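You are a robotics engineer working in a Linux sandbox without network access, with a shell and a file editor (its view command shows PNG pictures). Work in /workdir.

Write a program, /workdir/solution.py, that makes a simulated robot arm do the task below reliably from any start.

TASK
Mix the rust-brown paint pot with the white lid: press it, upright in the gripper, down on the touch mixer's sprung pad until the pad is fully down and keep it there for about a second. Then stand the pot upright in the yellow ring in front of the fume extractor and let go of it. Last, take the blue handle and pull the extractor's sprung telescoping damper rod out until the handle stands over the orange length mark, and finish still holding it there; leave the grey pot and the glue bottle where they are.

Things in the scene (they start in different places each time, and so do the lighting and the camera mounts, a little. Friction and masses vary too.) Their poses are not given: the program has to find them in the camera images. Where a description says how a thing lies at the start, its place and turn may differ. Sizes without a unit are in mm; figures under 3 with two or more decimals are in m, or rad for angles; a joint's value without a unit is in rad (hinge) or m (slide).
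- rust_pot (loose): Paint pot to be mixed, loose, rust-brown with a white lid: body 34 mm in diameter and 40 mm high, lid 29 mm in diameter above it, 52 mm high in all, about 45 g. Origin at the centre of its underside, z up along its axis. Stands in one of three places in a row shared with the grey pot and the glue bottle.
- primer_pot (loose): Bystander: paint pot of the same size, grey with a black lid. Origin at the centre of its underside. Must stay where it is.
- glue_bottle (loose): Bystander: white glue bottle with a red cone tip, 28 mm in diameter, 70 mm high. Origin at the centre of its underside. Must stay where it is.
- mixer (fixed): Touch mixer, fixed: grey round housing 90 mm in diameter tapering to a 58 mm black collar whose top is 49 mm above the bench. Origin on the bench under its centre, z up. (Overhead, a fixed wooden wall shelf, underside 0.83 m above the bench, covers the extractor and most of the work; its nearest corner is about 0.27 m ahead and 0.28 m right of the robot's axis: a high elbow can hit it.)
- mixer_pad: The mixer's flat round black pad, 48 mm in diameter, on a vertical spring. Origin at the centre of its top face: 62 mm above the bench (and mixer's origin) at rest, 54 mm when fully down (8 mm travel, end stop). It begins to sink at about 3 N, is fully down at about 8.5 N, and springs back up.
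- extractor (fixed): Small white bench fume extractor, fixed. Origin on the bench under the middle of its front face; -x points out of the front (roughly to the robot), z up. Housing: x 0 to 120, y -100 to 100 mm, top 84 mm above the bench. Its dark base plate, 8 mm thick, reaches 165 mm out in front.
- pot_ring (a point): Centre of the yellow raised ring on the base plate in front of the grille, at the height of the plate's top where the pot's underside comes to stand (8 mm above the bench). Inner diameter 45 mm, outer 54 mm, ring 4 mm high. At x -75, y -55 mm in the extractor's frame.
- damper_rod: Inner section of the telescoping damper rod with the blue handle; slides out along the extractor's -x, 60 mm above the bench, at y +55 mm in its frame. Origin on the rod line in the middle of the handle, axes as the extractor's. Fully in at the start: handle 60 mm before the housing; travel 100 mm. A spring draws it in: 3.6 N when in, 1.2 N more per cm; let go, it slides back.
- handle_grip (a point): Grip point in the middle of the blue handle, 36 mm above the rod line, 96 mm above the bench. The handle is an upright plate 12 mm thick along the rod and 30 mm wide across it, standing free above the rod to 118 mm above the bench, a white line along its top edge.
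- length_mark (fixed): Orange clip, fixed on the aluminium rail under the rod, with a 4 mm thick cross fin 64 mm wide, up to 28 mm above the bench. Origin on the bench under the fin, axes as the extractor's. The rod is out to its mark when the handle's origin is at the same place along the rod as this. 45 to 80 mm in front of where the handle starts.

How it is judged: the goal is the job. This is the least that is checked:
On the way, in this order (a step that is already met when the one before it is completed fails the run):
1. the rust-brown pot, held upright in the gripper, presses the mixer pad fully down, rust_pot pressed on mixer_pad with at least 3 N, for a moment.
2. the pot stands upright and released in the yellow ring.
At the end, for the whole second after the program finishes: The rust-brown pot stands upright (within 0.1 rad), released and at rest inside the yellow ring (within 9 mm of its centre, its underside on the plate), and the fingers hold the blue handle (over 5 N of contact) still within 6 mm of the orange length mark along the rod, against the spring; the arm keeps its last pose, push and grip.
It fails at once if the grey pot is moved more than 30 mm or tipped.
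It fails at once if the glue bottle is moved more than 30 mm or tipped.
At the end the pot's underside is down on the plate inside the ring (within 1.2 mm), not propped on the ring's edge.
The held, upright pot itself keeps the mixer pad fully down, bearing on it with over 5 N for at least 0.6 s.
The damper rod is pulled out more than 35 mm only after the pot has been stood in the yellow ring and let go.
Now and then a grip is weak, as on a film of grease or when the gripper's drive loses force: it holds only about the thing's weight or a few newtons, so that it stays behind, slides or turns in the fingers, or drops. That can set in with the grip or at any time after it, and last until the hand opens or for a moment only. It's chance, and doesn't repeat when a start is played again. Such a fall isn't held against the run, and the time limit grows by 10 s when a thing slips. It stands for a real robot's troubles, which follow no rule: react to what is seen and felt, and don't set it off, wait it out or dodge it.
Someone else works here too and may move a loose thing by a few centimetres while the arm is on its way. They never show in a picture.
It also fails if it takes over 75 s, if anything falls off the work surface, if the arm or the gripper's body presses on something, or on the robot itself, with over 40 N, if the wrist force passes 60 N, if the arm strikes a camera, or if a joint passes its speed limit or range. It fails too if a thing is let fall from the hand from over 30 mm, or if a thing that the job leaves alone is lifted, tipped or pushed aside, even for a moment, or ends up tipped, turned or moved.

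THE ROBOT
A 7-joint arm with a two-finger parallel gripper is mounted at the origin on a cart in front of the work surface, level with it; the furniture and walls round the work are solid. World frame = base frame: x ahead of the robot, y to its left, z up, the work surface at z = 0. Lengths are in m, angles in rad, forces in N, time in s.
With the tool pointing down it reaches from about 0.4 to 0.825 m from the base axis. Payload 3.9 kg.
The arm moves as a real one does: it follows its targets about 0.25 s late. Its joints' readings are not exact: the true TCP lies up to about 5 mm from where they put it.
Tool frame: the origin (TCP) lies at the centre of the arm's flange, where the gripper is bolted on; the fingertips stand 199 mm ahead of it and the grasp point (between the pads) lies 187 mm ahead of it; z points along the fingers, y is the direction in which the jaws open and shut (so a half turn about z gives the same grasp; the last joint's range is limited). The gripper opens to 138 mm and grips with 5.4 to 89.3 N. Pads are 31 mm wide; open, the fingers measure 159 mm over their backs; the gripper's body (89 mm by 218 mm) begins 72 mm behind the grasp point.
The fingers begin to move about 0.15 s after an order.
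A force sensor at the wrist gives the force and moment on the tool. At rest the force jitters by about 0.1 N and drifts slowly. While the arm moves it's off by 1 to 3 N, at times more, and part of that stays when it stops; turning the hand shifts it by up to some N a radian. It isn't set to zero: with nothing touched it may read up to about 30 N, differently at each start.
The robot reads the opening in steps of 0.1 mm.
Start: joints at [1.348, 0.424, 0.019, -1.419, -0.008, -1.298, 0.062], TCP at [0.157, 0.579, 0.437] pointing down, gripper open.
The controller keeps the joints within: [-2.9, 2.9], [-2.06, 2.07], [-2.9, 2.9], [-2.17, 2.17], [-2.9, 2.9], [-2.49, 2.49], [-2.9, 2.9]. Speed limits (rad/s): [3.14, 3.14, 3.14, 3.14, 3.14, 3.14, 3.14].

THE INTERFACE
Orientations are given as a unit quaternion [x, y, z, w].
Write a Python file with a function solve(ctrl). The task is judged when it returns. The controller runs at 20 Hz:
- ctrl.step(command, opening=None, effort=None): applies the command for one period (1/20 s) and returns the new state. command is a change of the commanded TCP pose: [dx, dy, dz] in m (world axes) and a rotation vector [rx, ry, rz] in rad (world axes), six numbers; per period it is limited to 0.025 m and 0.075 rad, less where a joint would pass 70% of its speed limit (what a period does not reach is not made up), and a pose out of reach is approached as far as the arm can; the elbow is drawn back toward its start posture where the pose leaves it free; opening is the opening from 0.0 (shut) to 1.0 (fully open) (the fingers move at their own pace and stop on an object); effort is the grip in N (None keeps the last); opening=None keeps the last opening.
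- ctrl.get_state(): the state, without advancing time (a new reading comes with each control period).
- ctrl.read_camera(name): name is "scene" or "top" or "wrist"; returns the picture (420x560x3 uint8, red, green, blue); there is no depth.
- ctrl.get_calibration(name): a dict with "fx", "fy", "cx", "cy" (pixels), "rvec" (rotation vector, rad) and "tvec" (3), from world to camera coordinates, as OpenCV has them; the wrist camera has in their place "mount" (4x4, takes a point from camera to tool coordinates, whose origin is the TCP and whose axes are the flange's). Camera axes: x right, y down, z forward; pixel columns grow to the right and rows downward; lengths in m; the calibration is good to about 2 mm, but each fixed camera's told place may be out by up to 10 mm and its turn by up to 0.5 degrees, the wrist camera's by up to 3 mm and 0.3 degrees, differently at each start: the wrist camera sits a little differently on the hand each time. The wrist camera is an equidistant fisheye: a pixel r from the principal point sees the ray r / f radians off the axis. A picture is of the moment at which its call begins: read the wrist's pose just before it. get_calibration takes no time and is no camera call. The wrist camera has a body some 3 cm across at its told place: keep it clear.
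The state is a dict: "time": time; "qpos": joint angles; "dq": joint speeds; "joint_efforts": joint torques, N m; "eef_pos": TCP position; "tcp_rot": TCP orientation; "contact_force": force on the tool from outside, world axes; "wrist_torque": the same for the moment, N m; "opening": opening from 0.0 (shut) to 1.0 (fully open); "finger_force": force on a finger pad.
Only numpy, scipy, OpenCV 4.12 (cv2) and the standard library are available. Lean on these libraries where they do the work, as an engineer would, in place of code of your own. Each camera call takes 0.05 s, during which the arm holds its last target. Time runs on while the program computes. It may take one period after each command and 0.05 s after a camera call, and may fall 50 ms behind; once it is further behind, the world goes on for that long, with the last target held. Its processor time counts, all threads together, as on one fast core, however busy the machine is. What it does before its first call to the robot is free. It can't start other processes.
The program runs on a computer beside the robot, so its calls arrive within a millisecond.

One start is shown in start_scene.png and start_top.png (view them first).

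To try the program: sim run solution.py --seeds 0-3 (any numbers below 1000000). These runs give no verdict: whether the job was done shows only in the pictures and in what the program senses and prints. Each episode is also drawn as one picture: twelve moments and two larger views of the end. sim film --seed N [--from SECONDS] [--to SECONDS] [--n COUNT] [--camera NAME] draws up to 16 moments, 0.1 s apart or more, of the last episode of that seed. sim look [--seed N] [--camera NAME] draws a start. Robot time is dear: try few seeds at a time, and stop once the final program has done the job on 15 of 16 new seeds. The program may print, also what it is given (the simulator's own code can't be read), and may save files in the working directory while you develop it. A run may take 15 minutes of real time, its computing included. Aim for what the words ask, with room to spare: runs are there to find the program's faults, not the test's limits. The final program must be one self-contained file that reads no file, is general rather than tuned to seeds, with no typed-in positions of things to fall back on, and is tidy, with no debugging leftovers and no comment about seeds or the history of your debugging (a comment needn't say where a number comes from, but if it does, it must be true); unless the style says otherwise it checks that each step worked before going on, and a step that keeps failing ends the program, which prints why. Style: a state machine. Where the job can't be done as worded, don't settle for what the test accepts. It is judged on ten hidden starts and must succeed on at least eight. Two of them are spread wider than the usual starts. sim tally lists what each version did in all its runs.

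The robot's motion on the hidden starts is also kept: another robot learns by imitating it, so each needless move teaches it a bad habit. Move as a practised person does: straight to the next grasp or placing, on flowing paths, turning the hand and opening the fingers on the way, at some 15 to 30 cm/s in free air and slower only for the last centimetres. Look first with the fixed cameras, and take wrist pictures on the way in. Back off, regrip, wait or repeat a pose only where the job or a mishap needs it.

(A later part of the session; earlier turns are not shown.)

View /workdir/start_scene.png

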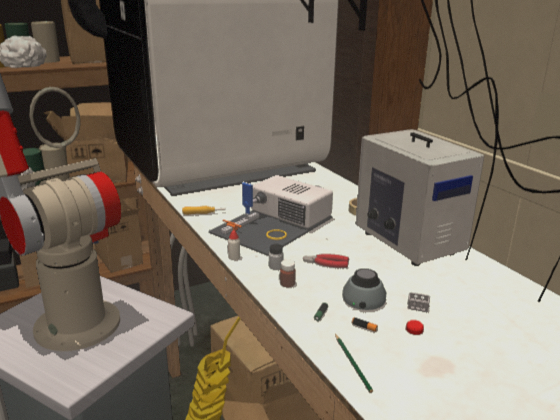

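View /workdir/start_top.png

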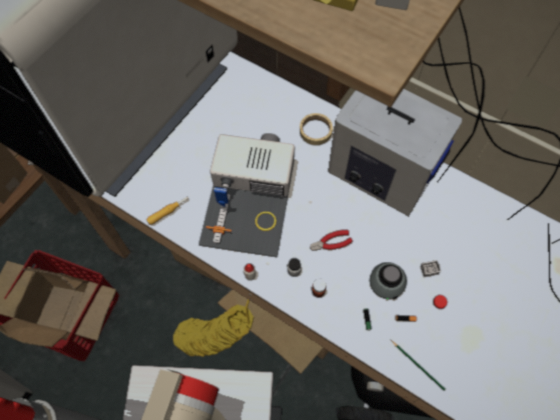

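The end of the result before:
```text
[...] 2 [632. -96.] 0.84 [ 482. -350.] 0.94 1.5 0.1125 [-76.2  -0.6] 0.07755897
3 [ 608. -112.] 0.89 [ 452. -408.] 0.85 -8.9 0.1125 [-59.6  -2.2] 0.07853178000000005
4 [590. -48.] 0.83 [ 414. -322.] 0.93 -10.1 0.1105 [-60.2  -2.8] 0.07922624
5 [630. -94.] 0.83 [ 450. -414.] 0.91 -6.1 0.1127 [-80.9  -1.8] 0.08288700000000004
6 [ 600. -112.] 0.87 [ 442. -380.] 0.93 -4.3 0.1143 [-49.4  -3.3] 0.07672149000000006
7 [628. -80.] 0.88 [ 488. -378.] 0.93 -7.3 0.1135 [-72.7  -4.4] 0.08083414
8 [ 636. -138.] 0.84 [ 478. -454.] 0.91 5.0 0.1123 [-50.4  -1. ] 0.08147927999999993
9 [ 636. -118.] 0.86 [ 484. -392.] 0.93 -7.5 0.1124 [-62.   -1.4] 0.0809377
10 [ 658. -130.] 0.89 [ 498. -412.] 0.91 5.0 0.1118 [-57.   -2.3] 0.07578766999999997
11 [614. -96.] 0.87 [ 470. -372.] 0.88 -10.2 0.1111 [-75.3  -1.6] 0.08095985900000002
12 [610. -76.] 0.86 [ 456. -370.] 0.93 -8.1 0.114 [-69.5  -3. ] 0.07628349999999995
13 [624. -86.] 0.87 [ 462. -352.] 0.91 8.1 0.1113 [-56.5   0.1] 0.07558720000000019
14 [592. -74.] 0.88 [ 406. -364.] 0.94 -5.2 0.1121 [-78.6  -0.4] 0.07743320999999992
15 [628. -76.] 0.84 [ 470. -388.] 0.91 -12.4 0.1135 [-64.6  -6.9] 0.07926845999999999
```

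```bash
cd /workdir; cat > part2.py <<'E'


# The hand. Its pose is (x, y, z, heading, lean) of the grasp point. The heading is the side the
# wrist camera is on; the jaws work across it. Leaning tips the hand away from the camera's side.
PERIOD, LAG = 0.05, 0.25
START_TCP = np.array([0.157, 0.579, 0.437])
GRASP_AHEAD = np.array([0.0, 0.0, 0.187])
FULL_OPENING = 0.138
METRIC = np.array([1, 1, 1, 0.2, 0.3])     # weighs turning against travelling
FAST, SLOW, ACCELERATION = 0.28, 0.04, 0.6
LEAN = 0.2                                 # keeps hand and camera off what stands behind the mixer
POT_GRASP = 0.028                          # grasp point above the pot's underside
POT_OPENING, POT_GRIP = 0.058, 40.0
CARRY = 0.120                              # grasp height at which the pot clears everything
HANDLE_GRASP, HANDLE_OPENING, HANDLE_GRIP = 0.098, 0.050, 30.0
PRESS_FORCE = 14.0
ATTEMPTS = 4


class Failure(Exception):
    """The job cannot go on."""


def hand_rotation(heading, lean):
    return Rotation.from_euler("ZYX", [heading, -lean, np.pi])


def capped(vector, limit):
    return vector * min(1.0, limit / (np.linalg.norm(vector) + 1e-12))


def flowing(corners, cuts):
    """Closely spaced poses along a line of corners, each inner one rounded by up to its cut."""
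    corners = np.array(corners, float) * METRIC
    t = np.linspace(0, 1, 25)[:, None]
    pieces = [corners[:1]]
    for before, corner, after, cut in zip(corners, corners[1:], corners[2:], cuts):
        a = corner + capped(before - corner, min(cut, np.linalg.norm(pieces[-1][-1] - corner)))
        b = corner + capped((after - corner) * (1 if np.allclose(after, corners[-1]) else 0.5), cut)
        pieces.append((1 - t) ** 2 * a + 2 * t * (1 - t) * corner + t ** 2 * b)
    line = np.vstack(pieces + [corners[-1:]])
    along = np.r_[0, np.cumsum(np.linalg.norm(np.diff(line, axis=0), axis=1) + 1e-9)]
    even = np.linspace(0, along[-1], int(along[-1] / 0.003) + 3)
    return np.column_stack([np.interp(even, along, column) for column in line.T]) / METRIC, even


class Arm:
    """Commands poses of the grasp point and keeps the latest readings."""

    def __init__(self, ctrl):
        self.ctrl = ctrl
        self.state = ctrl.get_state()
        self.wrist_cal = ctrl.get_calibration("wrist")
        self.mount = np.array(self.wrist_cal["mount"], float)
        self.pose = np.r_[START_TCP - GRASP_AHEAD, bearing(self.axes()[:2, 0]), 0.0]
        self.tcp, self.rotation = START_TCP.copy(), hand_rotation(*self.pose[3:])
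        self.jaws, self.grip = FULL_OPENING, POT_GRIP
        self.forces = deque([self.state["contact_force"]], maxlen=6)
        self.trail = deque(maxlen=10)

    @property
    def time(self):
        return self.ctrl.get_state()["time"]

    @property
    def position(self):
        return self.state["eef_pos"] + self.axes() @ GRASP_AHEAD

    @property
    def heading(self):
        return self.pose[3] + bearing(turned(self.axes()[:2, 0], -self.pose[3]))

    @property
    def gap(self):
        return self.state["opening"] * FULL_OPENING

    def axes(self):
        return Rotation.from_quat(self.state["tcp_rot"]).as_matrix()

    def force(self, count=1):
        return np.mean(list(self.forces)[-count:], axis=0)

    def step(self, pose=None):
        if pose is not None:
            self.pose = np.array(pose, float)
        rotation = hand_rotation(*self.pose[3:])
        move = capped(self.pose[:3] - rotation.apply(GRASP_AHEAD) - self.tcp, 0.0245)
        turn = capped((rotation * self.rotation.inv()).as_rotvec(), 0.073)
        self.tcp, self.rotation = self.tcp + move, Rotation.from_rotvec(turn) * self.rotation
        self.state = self.ctrl.step(np.r_[move, turn], self.jaws / FULL_OPENING, self.grip)
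        self.forces.append(self.state["contact_force"])
        self.make_up_shortfall()

    def make_up_shortfall(self):
        """The controller drops what it cannot reach in a period: ask again once that shows."""
        self.trail.append(self.tcp[:2])
        if len(self.trail) == self.trail.maxlen and np.ptp(self.trail, axis=0).max() < 0.004:
            error = self.state["eef_pos"][:2] - self.tcp[:2]
            if np.linalg.norm(error) > 0.005:
                self.tcp = self.tcp + np.r_[error, 0]
                self.trail.clear()

    def wait(self, done, timeout):
        end = self.time + timeout
        while not done() and self.time < end:
            self.step()
        return done()

    def settle(self, tolerance=0.002):
        return self.wait(lambda: np.linalg.norm(self.position - self.pose[:3]) < tolerance, 0.6)

    def glide(self, corners, cuts=(), watch=None, slow_end=0.012, end_speed=0.0, gate=0.0):
        """Follow a rounded path from the present pose.

        watch() is called every few periods. It may return a new pose for the path's end, which
        the hand takes up before it enters the last `gate` metres, or False to stop the move.
        """
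        path, along = flowing([self.pose, *corners], cuts)
        bend = np.linalg.norm(np.gradient(np.gradient(path * METRIC, along, axis=0), along, axis=0), axis=1)
        limit = np.minimum(FAST, np.sqrt(0.9 / (bend + 1e-6)))
        limit[along > along[-1] - slow_end] = SLOW
        limit[-1] = end_speed
        shift, wanted, drift = np.zeros(5), np.zeros(5), np.zeros(5)
        s, speed, tick, then = 0.0, 0.0, 0, self.time - PERIOD
        while s < along[-1] or np.linalg.norm((wanted - shift) * METRIC) > 5e-4:
            now = self.time
            dt, then = min(now - then, 2 * PERIOD), now
            pending = (wanted - shift) * METRIC
            aim = capped(pending / 0.15, min(0.2, np.sqrt(ACCELERATION * np.linalg.norm(pending))))
            drift += capped(aim - drift, ACCELERATION * dt)
            shift += drift * dt / METRIC
            stops = limit.copy()
            if np.linalg.norm(pending) > 0.004:
                stops[along >= along[-1] - gate] = 0.0
            ahead = along >= s
            room = np.maximum(along[ahead] - s - speed * dt / 2, 0)
            allowed = np.sqrt(stops[ahead] ** 2 + 2 * ACCELERATION * room).min()
            speed = min(speed + ACCELERATION * dt, allowed if stops[-1] != limit[-1] or not stops[ahead][:-1].all()
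                        else max(allowed, 0.01))
            s = min(s + speed * dt, along[-1])
            self.step(np.array([np.interp(s, along, column) for column in path.T]) + shift)
            tick += 1
            if watch is not None:
                news = watch(tick % 4 == 0)
                if news is False:
                    return False
                if news is not None:
                    wanted = news - path[-1]
        return True

    def close(self, grip):
        """Shut the fingers and wait until they have stopped."""
        self.jaws, self.grip = 0.0, grip
        start, gaps = self.gap, deque(maxlen=3)
        for _ in range(30):
            self.step()
            gaps.append(self.gap)
            if len(gaps) == 3 and np.ptp(gaps) < 3e-4 and self.gap < start - 0.001:
                break

    def open(self, width):
        self.jaws = width
        self.wait(lambda: self.gap > width - 0.008, 1.0)

    def fixed_view(self, name):
        cal = self.ctrl.get_calibration(name)
        axes = Rotation.from_rotvec(cal["rvec"]).as_matrix().T
        return View(self.ctrl.read_camera(name), cal, axes, -axes @ cal["tvec"], False)

    def wrist_view(self):
        self.state = self.ctrl.get_state()
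        axes = self.axes()
        return View(self.ctrl.read_camera("wrist"), self.wrist_cal, axes @ self.mount[:3, :3],
                    self.state["eef_pos"] + axes @ self.mount[:3, 3], True)


class Bench:
    """Where things are: first from the top camera, then as the wrist camera sees them."""

    def __init__(self, view):
        self.first, self.seen = {}, {}
        self.find(view, "ring", [0.40, -0.35], [0.85, 0.25])
        self.find(view, "mixer", [0.28, -0.60], [0.70, -0.05])
        ring, mixer = self.first["ring"], self.first["mixer"]
        for name in ("pot", "grey pot", "glue"):
            self.find(view, name, [0.28, mixer[1] - 0.01], [ring[0], ring[1] + 0.20])
        handle = blob_centre(view, BLUE, np.r_[ring + HANDLE_AT - RING_AT, 0.08], 0.06)
        if handle is None:
            raise Failure("the blue handle is not in the top picture")
        self.yaw = bearing(handle - ring) - bearing(HANDLE_AT - RING_AT)
        mark = blob_centre(view, ORANGE, np.r_[handle - 0.0625 * unit(self.yaw), 0.022], 0.04)
        if mark is None:
            raise Failure("the orange mark is not in the top picture")
        self.first.update(handle=handle, mark=mark)
        self.furniture = self.find_furniture(view, mixer)

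    def find(self, view, name, lo, hi):
        self.first[name], score = match(view, name, lo, hi, 0.002)
        if score < 0.6:
            raise Failure(f"the {name} is not in the top picture")

    @staticmethod
    def find_furniture(view, mixer):
        """Points of whatever is big and darker than the bench behind the mixer, taken to be tall."""
        step = 0.004
        grid = grid_of(mixer - [0.10, 0.25], mixer + [0.30, 0.25], step, 0.02)
        light = view.plan(grid).mean(axis=2)
        offset = grid[..., :2] - mixer
        dark = (light < 0.68 * np.percentile(light, 85)) & (np.linalg.norm(offset, axis=2) > 0.055)
        big = cv2.morphologyEx(dark.astype(np.uint8), cv2.MORPH_OPEN,
                               cv2.getStructuringElement(cv2.MORPH_ELLIPSE, (11, 11))) > 0
        points = grid[big & (offset @ unit(bearing(mixer)) > 0.04)][:, :2]
        return cKDTree(points.reshape(-1, 2))

    def __getitem__(self, name):
        if name in self.seen:
            return self.seen[name]
        shifts = [place - self.first[other] for other, place in self.seen.items() if other != "pot"]
        return self.first[name] + (np.median(shifts, axis=0) if shifts else 0)

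    def recheck(self, view, name):
        """Correct a round thing that stays put, if the picture shows it well."""
        place = self[name]
        if view.shows(np.r_[place, 0.03], 35):
            reach = 0.012 if self.seen.keys() - {"pot"} else 0.024
            place, score = match(view, name, place - reach, place + reach, 0.0015)
            if score > 0.8:
                self.seen[name] = place

    def recheck_ring(self, view):
        if view.shows(np.r_[self["ring"], 0.01]):
            place = locate(view, YELLOW, ring_gap, self["ring"], 0.01, 0.04)
            if place is not None and np.linalg.norm(place - self["ring"]) < 0.015:
                self.seen["ring"] = place
                return True
        return False

    def recheck_handle(self, view):
        if view.shows(np.r_[self["handle"], 0.09], 15):
            place = locate(view, BLUE, handle_gap, self["handle"], 0.085, 0.045, self.yaw)
            if place is not None and np.linalg.norm(place - self["handle"]) < 0.015:
                self.seen["handle"] = place
                self.yaw = bearing(place - self["ring"]) - bearing(HANDLE_AT - RING_AT)

    def recheck_mark(self, view):
        if view.shows(np.r_[self["mark"], 0.025]):
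            place = locate(view, ORANGE, mark_gap, self["mark"], 0.025, 0.04, self.yaw)
            if place is not None and np.linalg.norm(place - self["mark"]) < 0.015:
                self.seen["mark"] = place
                return True
        return False

    def spot_pot(self, view, base, reach=0.05):
        """The upright pot near its last known place, or None."""
        place = self["pot"]
        if not view.shows(np.r_[place, base + 0.03], 15):
            return None
        place, score = match(view, "pot", place - reach, place + reach, 0.0015, base)
        return locate(view, RUST, rust_gap, place, 0.026, 0.032, base=base) if score > 0.45 else None

    def headroom(self, poses):
        """Least distance of the gripper's body and camera from the furniture, for each pose."""
        side = np.linspace(-0.109, 0.109, 7)
        rim = np.r_[[(x, y, 0.072) for x in (-0.045, 0.045) for y in side],
                    [(0, -0.109, 0.072), (0, 0.109, 0.072), (0.098, -0.021, 0.167)]]
        lean, heading = poses[:, 4:], poses[:, 3:4]
        ahead = rim[:, 0] * np.cos(lean) - rim[:, 2] * np.sin(lean)
        points = np.dstack([poses[:, :1] + ahead * np.cos(heading) - rim[:, 1] * np.sin(heading),
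                            poses[:, 1:2] + ahead * np.sin(heading) + rim[:, 1] * np.cos(heading)])
        return np.minimum(self.furniture.query(points, distance_upper_bound=0.06)[0].min(axis=1), 0.06)

    def finger_room(self, place, headings):
        """Least distance of the open fingers round a place from the things standing near it."""
        room = np.full(len(headings), np.inf)
        middle, half = (POT_OPENING / 2 + 0.011 + POT_RADIUS) / 2, (POT_OPENING / 2 + 0.011 - POT_RADIUS) / 2
        for name, radius in (("grey pot", 0.017), ("glue", 0.014), ("mixer", 0.045)):
            offset = self[name] - place
            if np.linalg.norm(offset) > radius:
                ahead, aside = np.linalg.norm(offset) * unit(bearing(offset) - headings)
                outside = np.maximum([np.abs(ahead + 0.003) - 0.02, np.abs(np.abs(aside) - middle) - half], 0)
                room = np.minimum(room, np.hypot(*outside) - radius)
        return room

    def grasp_heading(self, place, current, following, inertia):
        """The heading that leaves room for fingers, body and elbow with the least turning."""
        headings = np.r_[bearing(place) + np.arange(-2.5, 2.51, 0.05), current]
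        poses = np.column_stack([np.tile(np.r_[place, 0], (len(headings), 1)), headings,
                                 np.full(len(headings), LEAN)])
        wrist = np.linalg.norm(place - 0.46 * LEAN * unit(headings).T, axis=1)
        shortfall = np.array([0.020 - self.finger_room(place, headings),
                              0.035 - self.headroom(poses),
                              (0.425 - wrist) / 2])
        cost = (np.maximum(shortfall / 0.007, 0) ** 2).sum(axis=0)
        cost += inertia * np.abs(headings - current) + 0.5 * np.abs(headings - following)
        return headings[cost.argmin()]


class Job:
    """The state machine. Each state is a method that returns the next one."""

    def __init__(self, ctrl):
        self.arm = Arm(ctrl)
        self.bench = None
        self.mixed = False
        self.support = 0.0                 # height of what the pot stands on
        self.held = None                   # the pot's underside from the grasp point, and its tip
        self.gripped = None                # the same just after gripping
        self.height_error = 0.0            # of the arm's readings, felt on the pad's end stop

    def run(self):
        state, visits = self.survey, Counter()
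        while state is not None:
            visits[state.__name__] += 1
            if visits[state.__name__] > ATTEMPTS:
                raise Failure(f"'{state.__name__}' did not work in {ATTEMPTS} tries")
            print(f"{self.arm.time:5.1f} s  {state.__name__}")
            state = state()

    # States

    def survey(self):
        self.bench = Bench(self.arm.fixed_view("top"))
        return self.reach_pot

    def reach_pot(self):
        arm, bench = self.arm, self.bench
        following = bench.yaw - np.pi / 2 if self.mixed else bearing(bench["mixer"])
        heading = bench.grasp_heading(bench["pot"], arm.pose[3], following, 0.25)
        goal = np.r_[bench["pot"], self.support + POT_GRASP, heading, LEAN]
        above = np.r_[goal[:2], max(CARRY, goal[2] + 0.06) + 0.02, goal[3:]]
        corners, cuts = [above, goal], [0.05]
        if abs(bearing(goal) - bearing(arm.pose)) > 0.8:
            swing = (arm.pose + above) / 2
            swing[:2] = 0.53 * unit((bearing(goal) + bearing(arm.pose)) / 2)
            corners, cuts = [swing] + corners, [0.3] + cuts
        others = deque(["grey pot", "glue", "ring", "mixer"])
        sightings = []

        def watch(due):
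            distance = np.linalg.norm(arm.position[:2] - goal[:2])
            if distance < 0.25:
                arm.jaws = POT_OPENING
            if not due or distance > 0.35 or arm.position[2] < goal[2] + 0.02:
                return None
            view = arm.wrist_view()
            place = bench.spot_pot(view, self.support)
            if place is not None:
                bench.seen["pot"] = place
                sightings.append(arm.time)
            for _ in range(2 if place is None else 1):
                others.rotate(-1)
                bench.recheck(view, others[0])
            goal[:2] = bench["pot"]
            goal[3] = bench.grasp_heading(goal[:2], goal[3], following, 1.5)
            return goal.copy()

        arm.glide(corners, cuts, watch, gate=0.07)
        return self.grasp_pot

    def grasp_pot(self):
        arm = self.arm
        arm.settle(0.004)
        arm.close(POT_GRIP)
        self.held = np.r_[turned(self.bench["pot"] - arm.position[:2], -arm.heading)[0], 0, -POT_GRASP, 0]
        held = self.see_held(arm.wrist_view())
        print("gap", arm.gap, "held", self.held, held)
        if abs(arm.gap - 2 * POT_RADIUS) > 0.003 or held is None:
            raise Failure("missed")
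        arm.mount[1, 3] += held[1]
        self.held = self.gripped = held * [1, 0, 1, 1]
        return self.carry_to_ring if self.mixed else self.carry_to_mixer

    def carry_to_mixer(self):
        heading = bearing(self.bench["mixer"])
        if not self.carry("mixer", PAD_UP + 0.008, heading, lambda view: self.bench.recheck(view, "mixer")):
            raise Failure("slipped")
        return self.press

    def press(self):
        arm = self.arm
        rest = arm.force(4)[2]
        firm = 0
        for tick in range(120):
            push = arm.force()[2] - rest
            arm.step(arm.pose - [0, 0, np.clip(0.001 * (PRESS_FORCE - push), -0.02, 0.02) * PERIOD, 0, 0])
            print(f"  z {arm.position[2]*1e3:.1f} cmd {arm.pose[2]*1e3:.1f} push {push:.1f} ff {arm.state['finger_force']:.1f}")
            firm = firm + 1 if push > PRESS_FORCE - 2.5 else 0
            if firm * PERIOD >= 1.0:
                break
        self.height_error = arm.position[2] - POT_GRASP - PAD_DOWN
        print("height error", self.height_error, self.see_held(arm.wrist_view()))
        self.mixed = True
        return self.carry_to_ring

    def carry_to_ring(self):
        bench = self.bench
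        if not self.carry("ring", PLATE_TOP + 0.009 + self.height_error, bench.yaw - np.pi / 2, bench.recheck_ring):
            raise Failure("slipped")
        return self.set_down

    def set_down(self):
        arm = self.arm
        rest = arm.force(4)[2]
        for tick in range(60):
            push = arm.force()[2] - rest
            arm.step(arm.pose - [0, 0, np.clip(0.0018 * (7 - push), -0.02, 0.02) * PERIOD, 0, 0])
            print(f"  z {(arm.position[2]-self.height_error)*1e3:.1f} cmd {arm.pose[2]*1e3:.1f} push {push:.1f}")
            if push > 4:
                break
        arm.pose[2] = arm.position[2]
        arm.open(POT_OPENING)
        self.bench.seen["pot"], self.support = self.bench["ring"], PLATE_TOP
        return self.reach_handle

    def reach_handle(self):
        arm, bench = self.arm, self.bench

        def goal():
            return np.r_[bench["handle"] - 0.002 * unit(bench.yaw), HANDLE_GRASP + self.height_error,
                         bench.yaw - np.pi / 2, 0]

        def watch(due):
            if not due or arm.position[2] < 0.085:
                return None
            arm.jaws = HANDLE_OPENING
            view = arm.wrist_view()
            bench.recheck_ring(view)
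            bench.recheck_handle(view)
            bench.recheck_mark(view)
            p = locate(view, RUST, rust_gap, bench["ring"], 0.026, 0.032, base=PLATE_TOP)
            print("  pot", None if p is None else (p - bench["ring"]) * 1e3, bench["ring"]*1e3, bench["handle"]*1e3, bench["mark"]*1e3, bench.yaw)
            return goal()

        over = 0.145
        arm.glide([np.r_[arm.pose[:2], over - 0.01, arm.pose[3:]], np.r_[goal()[:2], over, goal()[3:]], goal()],
                  [0.05, 0.03], watch, gate=0.035)
        return self.grip_handle

    def grip_handle(self):
        arm = self.arm
        arm.settle(0.004)
        self.rest = arm.force(3)
        arm.close(HANDLE_GRIP)
        print("gap", arm.gap, arm.force() - self.rest)
        return self.pull

    def pull(self):
        arm, bench = self.arm, self.bench
        along = unit(bench.yaw)
        start = arm.pose.copy()

        def goal():
            return start + np.r_[along * ((bench["mark"] - start[:2]) @ along), 0, 0, 0]

        def watch(due):
            print("  f", arm.force() - self.rest, arm.gap, arm.state["finger_force"])
            return None

        arm.glide([goal()], watch=watch)
        arm.settle(0.001)
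        view = arm.wrist_view()
        print(bench.recheck_mark(view), (bench["mark"] - arm.position[:2]) @ along)
        p = locate(view, BLUE, handle_gap, arm.position[:2], 0.085, 0.045, bench.yaw)
        print("handle", p if p is None else turned(p - bench["mark"], -bench.yaw))
        arm.wait(lambda: False, 0.5)
        print("  f", arm.force() - self.rest, arm.gap, arm.state["finger_force"])
        return None

    # Helpers

    def see_held(self, view):
        """The pot in the fingers: its underside ahead of, beside and above the grasp point, and its tip."""
        arm = self.arm
        level = Rotation.from_euler("z", arm.heading).as_matrix()
        rays = view.outline(RUST, arm.position + level @ [self.held[0], 0, 0], 0.034) @ level
        if len(rays) < 50:
            return None
        eye = (view.eye - arm.position) @ level
        start = self.held * [1, 1, 1, 0.02]

        def residual(p):
            c, s = unit(p[3] / 0.02)
            tip = np.array([[c, 0, s], [0, 1, 0], [-s, 0, c]])
            return rust_gap((eye - p[:3]) @ tip, rays @ tip)

        found, share = fit(residual, start)
        return found / [1, 1, 1, 0.02] if share > 0.6 else None

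    def carry(self, name, height, heading, recheck):
        """Take the pot to just above a thing. False if it slips on the way."""
        arm, bench = self.arm, self.bench

        def goal():
            return np.r_[bench[name] - turned(self.held[:2], heading), height + POT_GRASP, heading, LEAN]

        def watch(due):
            if arm.gap < 2 * POT_RADIUS - 0.003:
                return False
            if not due:
                return None
            view = arm.wrist_view()
            held = self.see_held(view)
            recheck(view)
            print("  held", None if held is None else (held * 1e3).round(1), arm.gap, arm.state["finger_force"], bench[name]*1e3)
            return goal()

        up, over = np.r_[arm.pose[:2], CARRY, arm.pose[3:]], np.r_[goal()[:2], CARRY, goal()[3:]]
        routes = []
        for bow in (0.0, 0.03, 0.06, 0.09):
            for share in (0.5, 0.2, 0.8):
                middle = (up + over) / 2
                middle[:2] -= bow * unit(bearing(middle))
                middle[3:] = up[3:] + share * (over[3:] - up[3:])
                route = [up, middle, over, goal()], [0.03, 0.15, 0.035]
                path, along = flowing([arm.pose, *route[0]], route[1])
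                routes.append((along[-1] + 10 * max(0.035 - bench.headroom(path[::6]).min(), 0), route))
        print("route", [round(r[0], 3) for r in routes])
        corners, cuts = min(routes, key=lambda entry: entry[0])[1]
        return arm.glide(corners, cuts, watch, slow_end=0.01, end_speed=0.015, gate=0.012)


def solve(ctrl):
    try:
        Job(ctrl).run()
    except Failure as failure:
        print("Stopped:", failure)
E
cat > rec.py <<'E'

_solve = solve
def solve(ctrl):
    import pickle, os, time, builtins
    np.set_printoptions(precision=4, suppress=True, linewidth=200)
    log = dict(S=[], I=[], c={n: ctrl.get_calibration(n) for n in ('top', 'scene', 'wrist')})
    class P:
        get_state = staticmethod(ctrl.get_state); get_calibration = staticmethod(ctrl.get_calibration)
        def step(s, c, o=None, e=None):
            r = ctrl.step(c, o, e); log['S'].append((r, np.array(c), o)); return r
        def read_camera(s, n):
            st = ctrl.get_state(); im = ctrl.read_camera(n); log['I'].append((n, st, im)); return im
    try: _solve(P())
    finally:
        name = 'd/r%05d.pkl' % (int(abs(log['c']['top']['tvec'][0]) * 1e8) % 100000)
        pickle.dump(log, open(name, 'wb')); print('LOG', name)
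E
cat > mk.sh <<'E'
cat part1.py part2.py > solution.py; cat solution.py rec.py > dev.py
E
sh mk.sh; sim run dev.py --seeds 6-6
```

```text
seed 6: ran (20.22 s, 0.17 s of it while the program computed)
  peaks (forces smoothed over 0.04 s; joint_speed as a share of its limit): {'wrist_N': 28.88, 'joint_speed': 0.41}
  printed:
      0.0 s  survey
      0.2 s  reach_pot
      5.1 s  grasp_pot
    gap 0.03349795028347143 held [-0.0003  0.     -0.028   0.    ] [-0.0016 -0.0011 -0.0264  0.0285]
      6.1 s  carry_to_mixer
    route [np.float64(0.23), np.float64(0.23), np.float64(0.23), np.float64(0.238), np.float64(0.238), np.float64(0.238), np.float64(0.258), np.float64(0.258), np.float64(0.258), np.float64(0.285), np.float64(0.285), np.float64(0.285)]
      held [ -1.5   0.  -26.7  24.6] 0.03349795028347143 39.99357283115387 [ 438.  -378.5]
      held [ -1.7  -0.  -26.5  34.6] 0.03349795028347143 39.993773102760315 [ 438.  -378.5]
      held [ -1.6  -0.1 -26.2  32. ] 0.03349795028347143 39.993823170661926 [ 438.  -378.5]
      held [ -1.5  -0.  -26.3  26.1] 0.03349795028347143 39.99222815036774 [ 438.  -378.5]
      held [ -1.   -0.2 -25.6  15. ] 0.03349795028347143 39.993823170661926 [ 438.  -378.5]
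      held [  0.4  -0.8 -19.4   6.9] 0.03349795028347143 39.99387323856354 [ 438.  -378.5]
      7.8 s  press
      z 106.7 cmd 97.3 push -0.2 ff 40.0
      z 104.4 cmd 96.6 push -0.7 ff 40.0
      z 102.6 cmd 95.9 push -0.0 ff 40.0
      z 101.0 cmd 95.1 push -0.3 ff 40.0
      z 99.6 cmd 94.4 push -0.3 ff 40.0
      z 98.3 cmd 93.7 push -0.6 ff 40.0
      z 97.3 cmd 93.0 push -0.5 ff 40.0
      z 96.4 cmd 92.3 push -0.1 ff 40.0
      z 95.5 cmd 91.6 push -0.2 ff 40.0
      z 94.6 cmd 90.8 push -0.4 ff 40.0
      z 93.8 cmd 90.1 push -0.6 ff 40.0
      z 93.1 cmd 89.4 push -0.2 ff 40.0
      z 92.3 cmd 88.7 push -0.3 ff 40.0
      z 91.6 cmd 88.0 push -0.2 ff 40.0
      z 90.8 cmd 87.3 push -0.2 ff 40.0
      z 90.0 cmd 86.6 push -0.0 ff 40.0
      z 89.4 cmd 85.8 push -0.2 ff 40.0
      z 88.9 cmd 85.1 push -0.1 ff 40.0
      z 88.1 cmd 84.4 push -0.2 ff 40.0
      z 87.6 cmd 83.7 push 0.0 ff 40.0
      z 87.1 cmd 83.2 push 2.8 ff 40.0
      z 86.4 cmd 82.6 push 2.9 ff 40.0
      z 85.8 cmd 82.1 push 3.2 ff 40.0
      z 85.1 cmd 81.6 push 3.7 ff 40.0
      z 84.5 cmd 81.1 push 3.9 ff 40.0
      z 83.9 cmd 80.6 push 4.6 ff 40.0
      z 83.3 cmd 80.1 push 4.8 ff 40.0
      z 82.8 cmd 79.7 push 5.1 ff 40.0
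      z 82.3 cmd 79.3 push 5.5 ff 40.0
      z 81.8 cmd 78.8 push 5.8 ff 40.0
      z 81.4 cmd 78.4 push 6.1 ff 40.0
      z 80.9 cmd 78.1 push 6.3 ff 40.0
      z 80.5 cmd 77.7 push 6.7 ff 40.0
      z 80.2 cmd 77.3 push 6.8 ff 40.0
      z 79.8 cmd 77.0 push 7.1 ff 40.0
      z 79.7 cmd 76.7 push 7.4 ff 40.0
      z 79.7 cmd 76.5 push 11.0 ff 40.0
      z 79.7 cmd 76.5 push 13.3 ff 40.0
      z 79.6 cmd 76.6 push 15.5 ff 40.0
      z 79.6 cmd 76.7 push 17.3 ff 40.0
      z 79.6 cmd 77.0 push 19.1 ff 40.0
      z 79.6 cmd 77.3 push 20.6 ff 40.0
      z 79.5 cmd 77.7 push 21.7 ff 40.0
      z 79.5 cmd 78.1 push 22.9 ff 40.0
      z 79.5 cmd 78.6 push 23.7 ff 40.0
      z 79.5 cmd 79.2 push 24.7 ff 40.0
      z 79.5 cmd 79.7 push 25.6 ff 40.0
      z 79.5 cmd 80.4 push 26.4 ff 40.0
      z 79.4 cmd 81.0 push 27.1 ff 40.0
      z 79.5 cmd 81.7 push 27.8 ff 40.0
      z 79.5 cmd 82.3 push 25.7 ff 40.0
      z 79.6 cmd 82.8 push 23.4 ff 40.0
      z 79.6 cmd 83.1 push 20.9 ff 40.0
      z 79.7 cmd 83.3 push 18.3 ff 40.0
      z 79.7 cmd 83.4 push 16.2 ff 40.0
      z 79.7 cmd 83.4 push 14.2 ff 40.0
      z 79.7 cmd 83.4 push 12.7 ff 40.0
    height error -0.002270683426882643 [-0.0009 -0.0003 -0.0245  0.0214]
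     10.7 s  carry_to_ring
    route [np.float64(0.781), np.float64(0.801), np.float64(0.788), np.float64(0.794), np.float64(0.81), np.float64(0.799), np.float64(0.799), np.float64(0.817), np.float64(0.814), np.float64(0.822), np.float64(0.819), np.float64(0.832)]
      held [ -0.8  -0.3 -24.4  19.4] 0.03349795028347143 39.99689519405365 [ 601.5 -109. ]
      held [ 6.4 -5.1 24.6 93.2] 0.03349795028347143 39.99639451503754 [ 601.5 -109. ]
      held [ -1.6  -0.1 -26.5  35.6] 0.03349795028347143 39.99582231044769 [ 601.5 -109. ]
      held [ -1.7  -0.1 -26.3  35.4] 0.03349795028347143 39.99415576457977 [ 601.5 -109. ]
      held [ -1.7  -0.1 -26.5  36.5] 0.03349795028347143 39.99420762062073 [ 601.5 -109. ]
      held [ -1.6  -0.1 -26.   36.5] 0.03349795028347143 39.99402344226837 [ 601.5 -109. ]
      held [ -0.9  -0.3 -24.3  27.1] 0.03349795028347143 39.99471366405487 [ 601.5 -109. ]
      held [ -0.8  -0.3 -25.1  18.5] 0.03349795028347143 39.99596893787384 [ 601.1528 -106.5874]
      held [ -0.7  -0.3 -25.2  13.3] 0.03349795028347143 39.99624252319336 [ 601.0875 -106.7444]
      held [ -0.8  -0.3 -25.5  16.5] 0.03349795028347143 39.99669134616852 [ 601.2499 -106.8993]
     13.2 s  set_down
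      z 50.2 cmd 42.2 push 0.8
      z 48.7 cmd 41.6 push 0.2
      z 47.5 cmd 41.0 push 0.3
      z 46.5 cmd 40.3 push 0.2
      z 45.6 cmd 39.8 push 0.6
      z 44.7 cmd 39.2 push 0.3
      z 44.0 cmd 38.6 push 0.5
      z 43.5 cmd 38.0 push 0.3
      z 43.0 cmd 37.4 push 0.7
      z 42.4 cmd 36.8 push 0.7
      z 41.6 cmd 36.3 push 1.2
      z 40.9 cmd 35.7 push 0.6
      z 40.4 cmd 35.2 push 1.3
      z 39.8 cmd 34.7 push 1.2
      z 39.2 cmd 34.2 push 1.1
      z 38.6 cmd 33.6 push 0.4
      z 38.1 cmd 33.0 push 0.4
      z 37.5 cmd 32.4 push 0.5
      z 37.0 cmd 31.8 push 0.7
      z 36.4 cmd 31.3 push 1.0
      z 36.0 cmd 30.7 push 1.0
      z 36.0 cmd 30.4 push 2.7
      z 36.0 cmd 30.2 push 5.6
     14.6 s  reach_handle
      pot [ 0.3317 -1.186 ] [ 601.0485 -106.9303] [621.3927   3.194 ] [571.8152   3.1195] -0.07460758296851866
      pot [ 0.0107 -1.4539] [ 601.0005 -107.3732] [621.3687   2.9726] [571.7912   2.8981] -0.07460758296851866
      pot [ 0.357  -0.8999] [ 600.9717 -107.9272] [624.4654   3.982 ] [574.888    4.0187] -0.07460758296851866
      pot [ 0.4239 -0.8941] [ 600.9035 -108.2602] [619.9518   1.1452] [574.2425   3.982 ] -0.03685161508980617
      pot [ 0.4872 -0.8742] [ 600.7997 -108.3744] [619.7299   0.7681] [574.2524   3.8632] -0.03620849675400084
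     16.5 s  grip_handle
    gap 0.011904230266027039 [ 3.9632 -4.9047 -6.3034]
     17.0 s  pull
      f [ 1.6898 -5.3008 -6.5002] 0.011904230266027039 29.999488592147827
      f [ 4.1738 -5.553  -8.0495] 0.011904230266027039 29.99639332294464
      f [ 2.5418 -5.4751 -8.6933] 0.011904230266027039 29.98705565929413
      f [ 4.0329 -5.7394 -8.5678] 0.011904230266027039 29.98244047164917
      f [ 3.4802 -5.4538 -8.6301] 0.011904230266027039 29.976829290390015
      f [ 4.0465 -5.4108 -9.9893] 0.011904230266027039 29.977267384529114
      f [  4.6396  -5.2292 -10.2115] 0.011904230266027039 29.981950521469116
      f [  5.0035  -5.3437 -11.4558] 0.011904230266027039 29.981789588928223
      f [  5.8374  -5.8079 -13.0698] 0.011904230266027039 29.986204504966736
      f [  6.6737  -6.3974 -12.7928] 0.011904230266027039 29.98806595802307
      f [  6.9834  -6.6062 -13.894 ] 0.011904230266027039 29.991808533668518
      f [  6.4469  -6.1346 -14.223 ] 0.011904230266027039 29.995852410793304
      f [  6.2707  -6.3113 -15.0452] 0.011904230266027039 29.999624490737915
      f [  7.423   -6.2332 -14.4015] 0.011904230266027039 30.001822113990784
    True -2.6333617217724054e-05
    handle [-0.0007 -0.0014]
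      f [  8.046   -9.0944 -16.0335] 0.011904230266027039 30.005343854427338
    LOG d/r50641.pkl
seed 6 drawn, picture: /workdir/pics/film_19_6.png
1 run
```

View /workdir/pics/film_19_6.png

```bash
cd /workdir; cat > sheet.py <<'E'
import pickle,sys,cv2,numpy as np
D=pickle.load(open(sys.argv[1],'rb'));t0,t1=float(sys.argv[2]),float(sys.argv[3]);full=len(sys.argv)>4
A=[]
for n,s,im in D['I']:
    if t0<=s['time']<=t1 and (n=='wrist' or full):
        a=cv2.resize(im,(440,330)) if full else cv2.resize(im[150:330,140:380],(400,300),interpolation=cv2.INTER_CUBIC)
        cv2.putText(a,f"{s['time']:.2f}",(5,20),0,.6,(0,255,0),2);A.append(a)
A=A[::(len(A)-1)//25+1]
while len(A)%5:A.append(A[0]*0)
cv2.imwrite('a.png',np.vstack([np.hstack(A[i:i+5]) for i in range(0,len(A),5)])[...,::-1])
E
python3 sheet.py d/r50641.pkl 6 30
```

View /workdir/a.png

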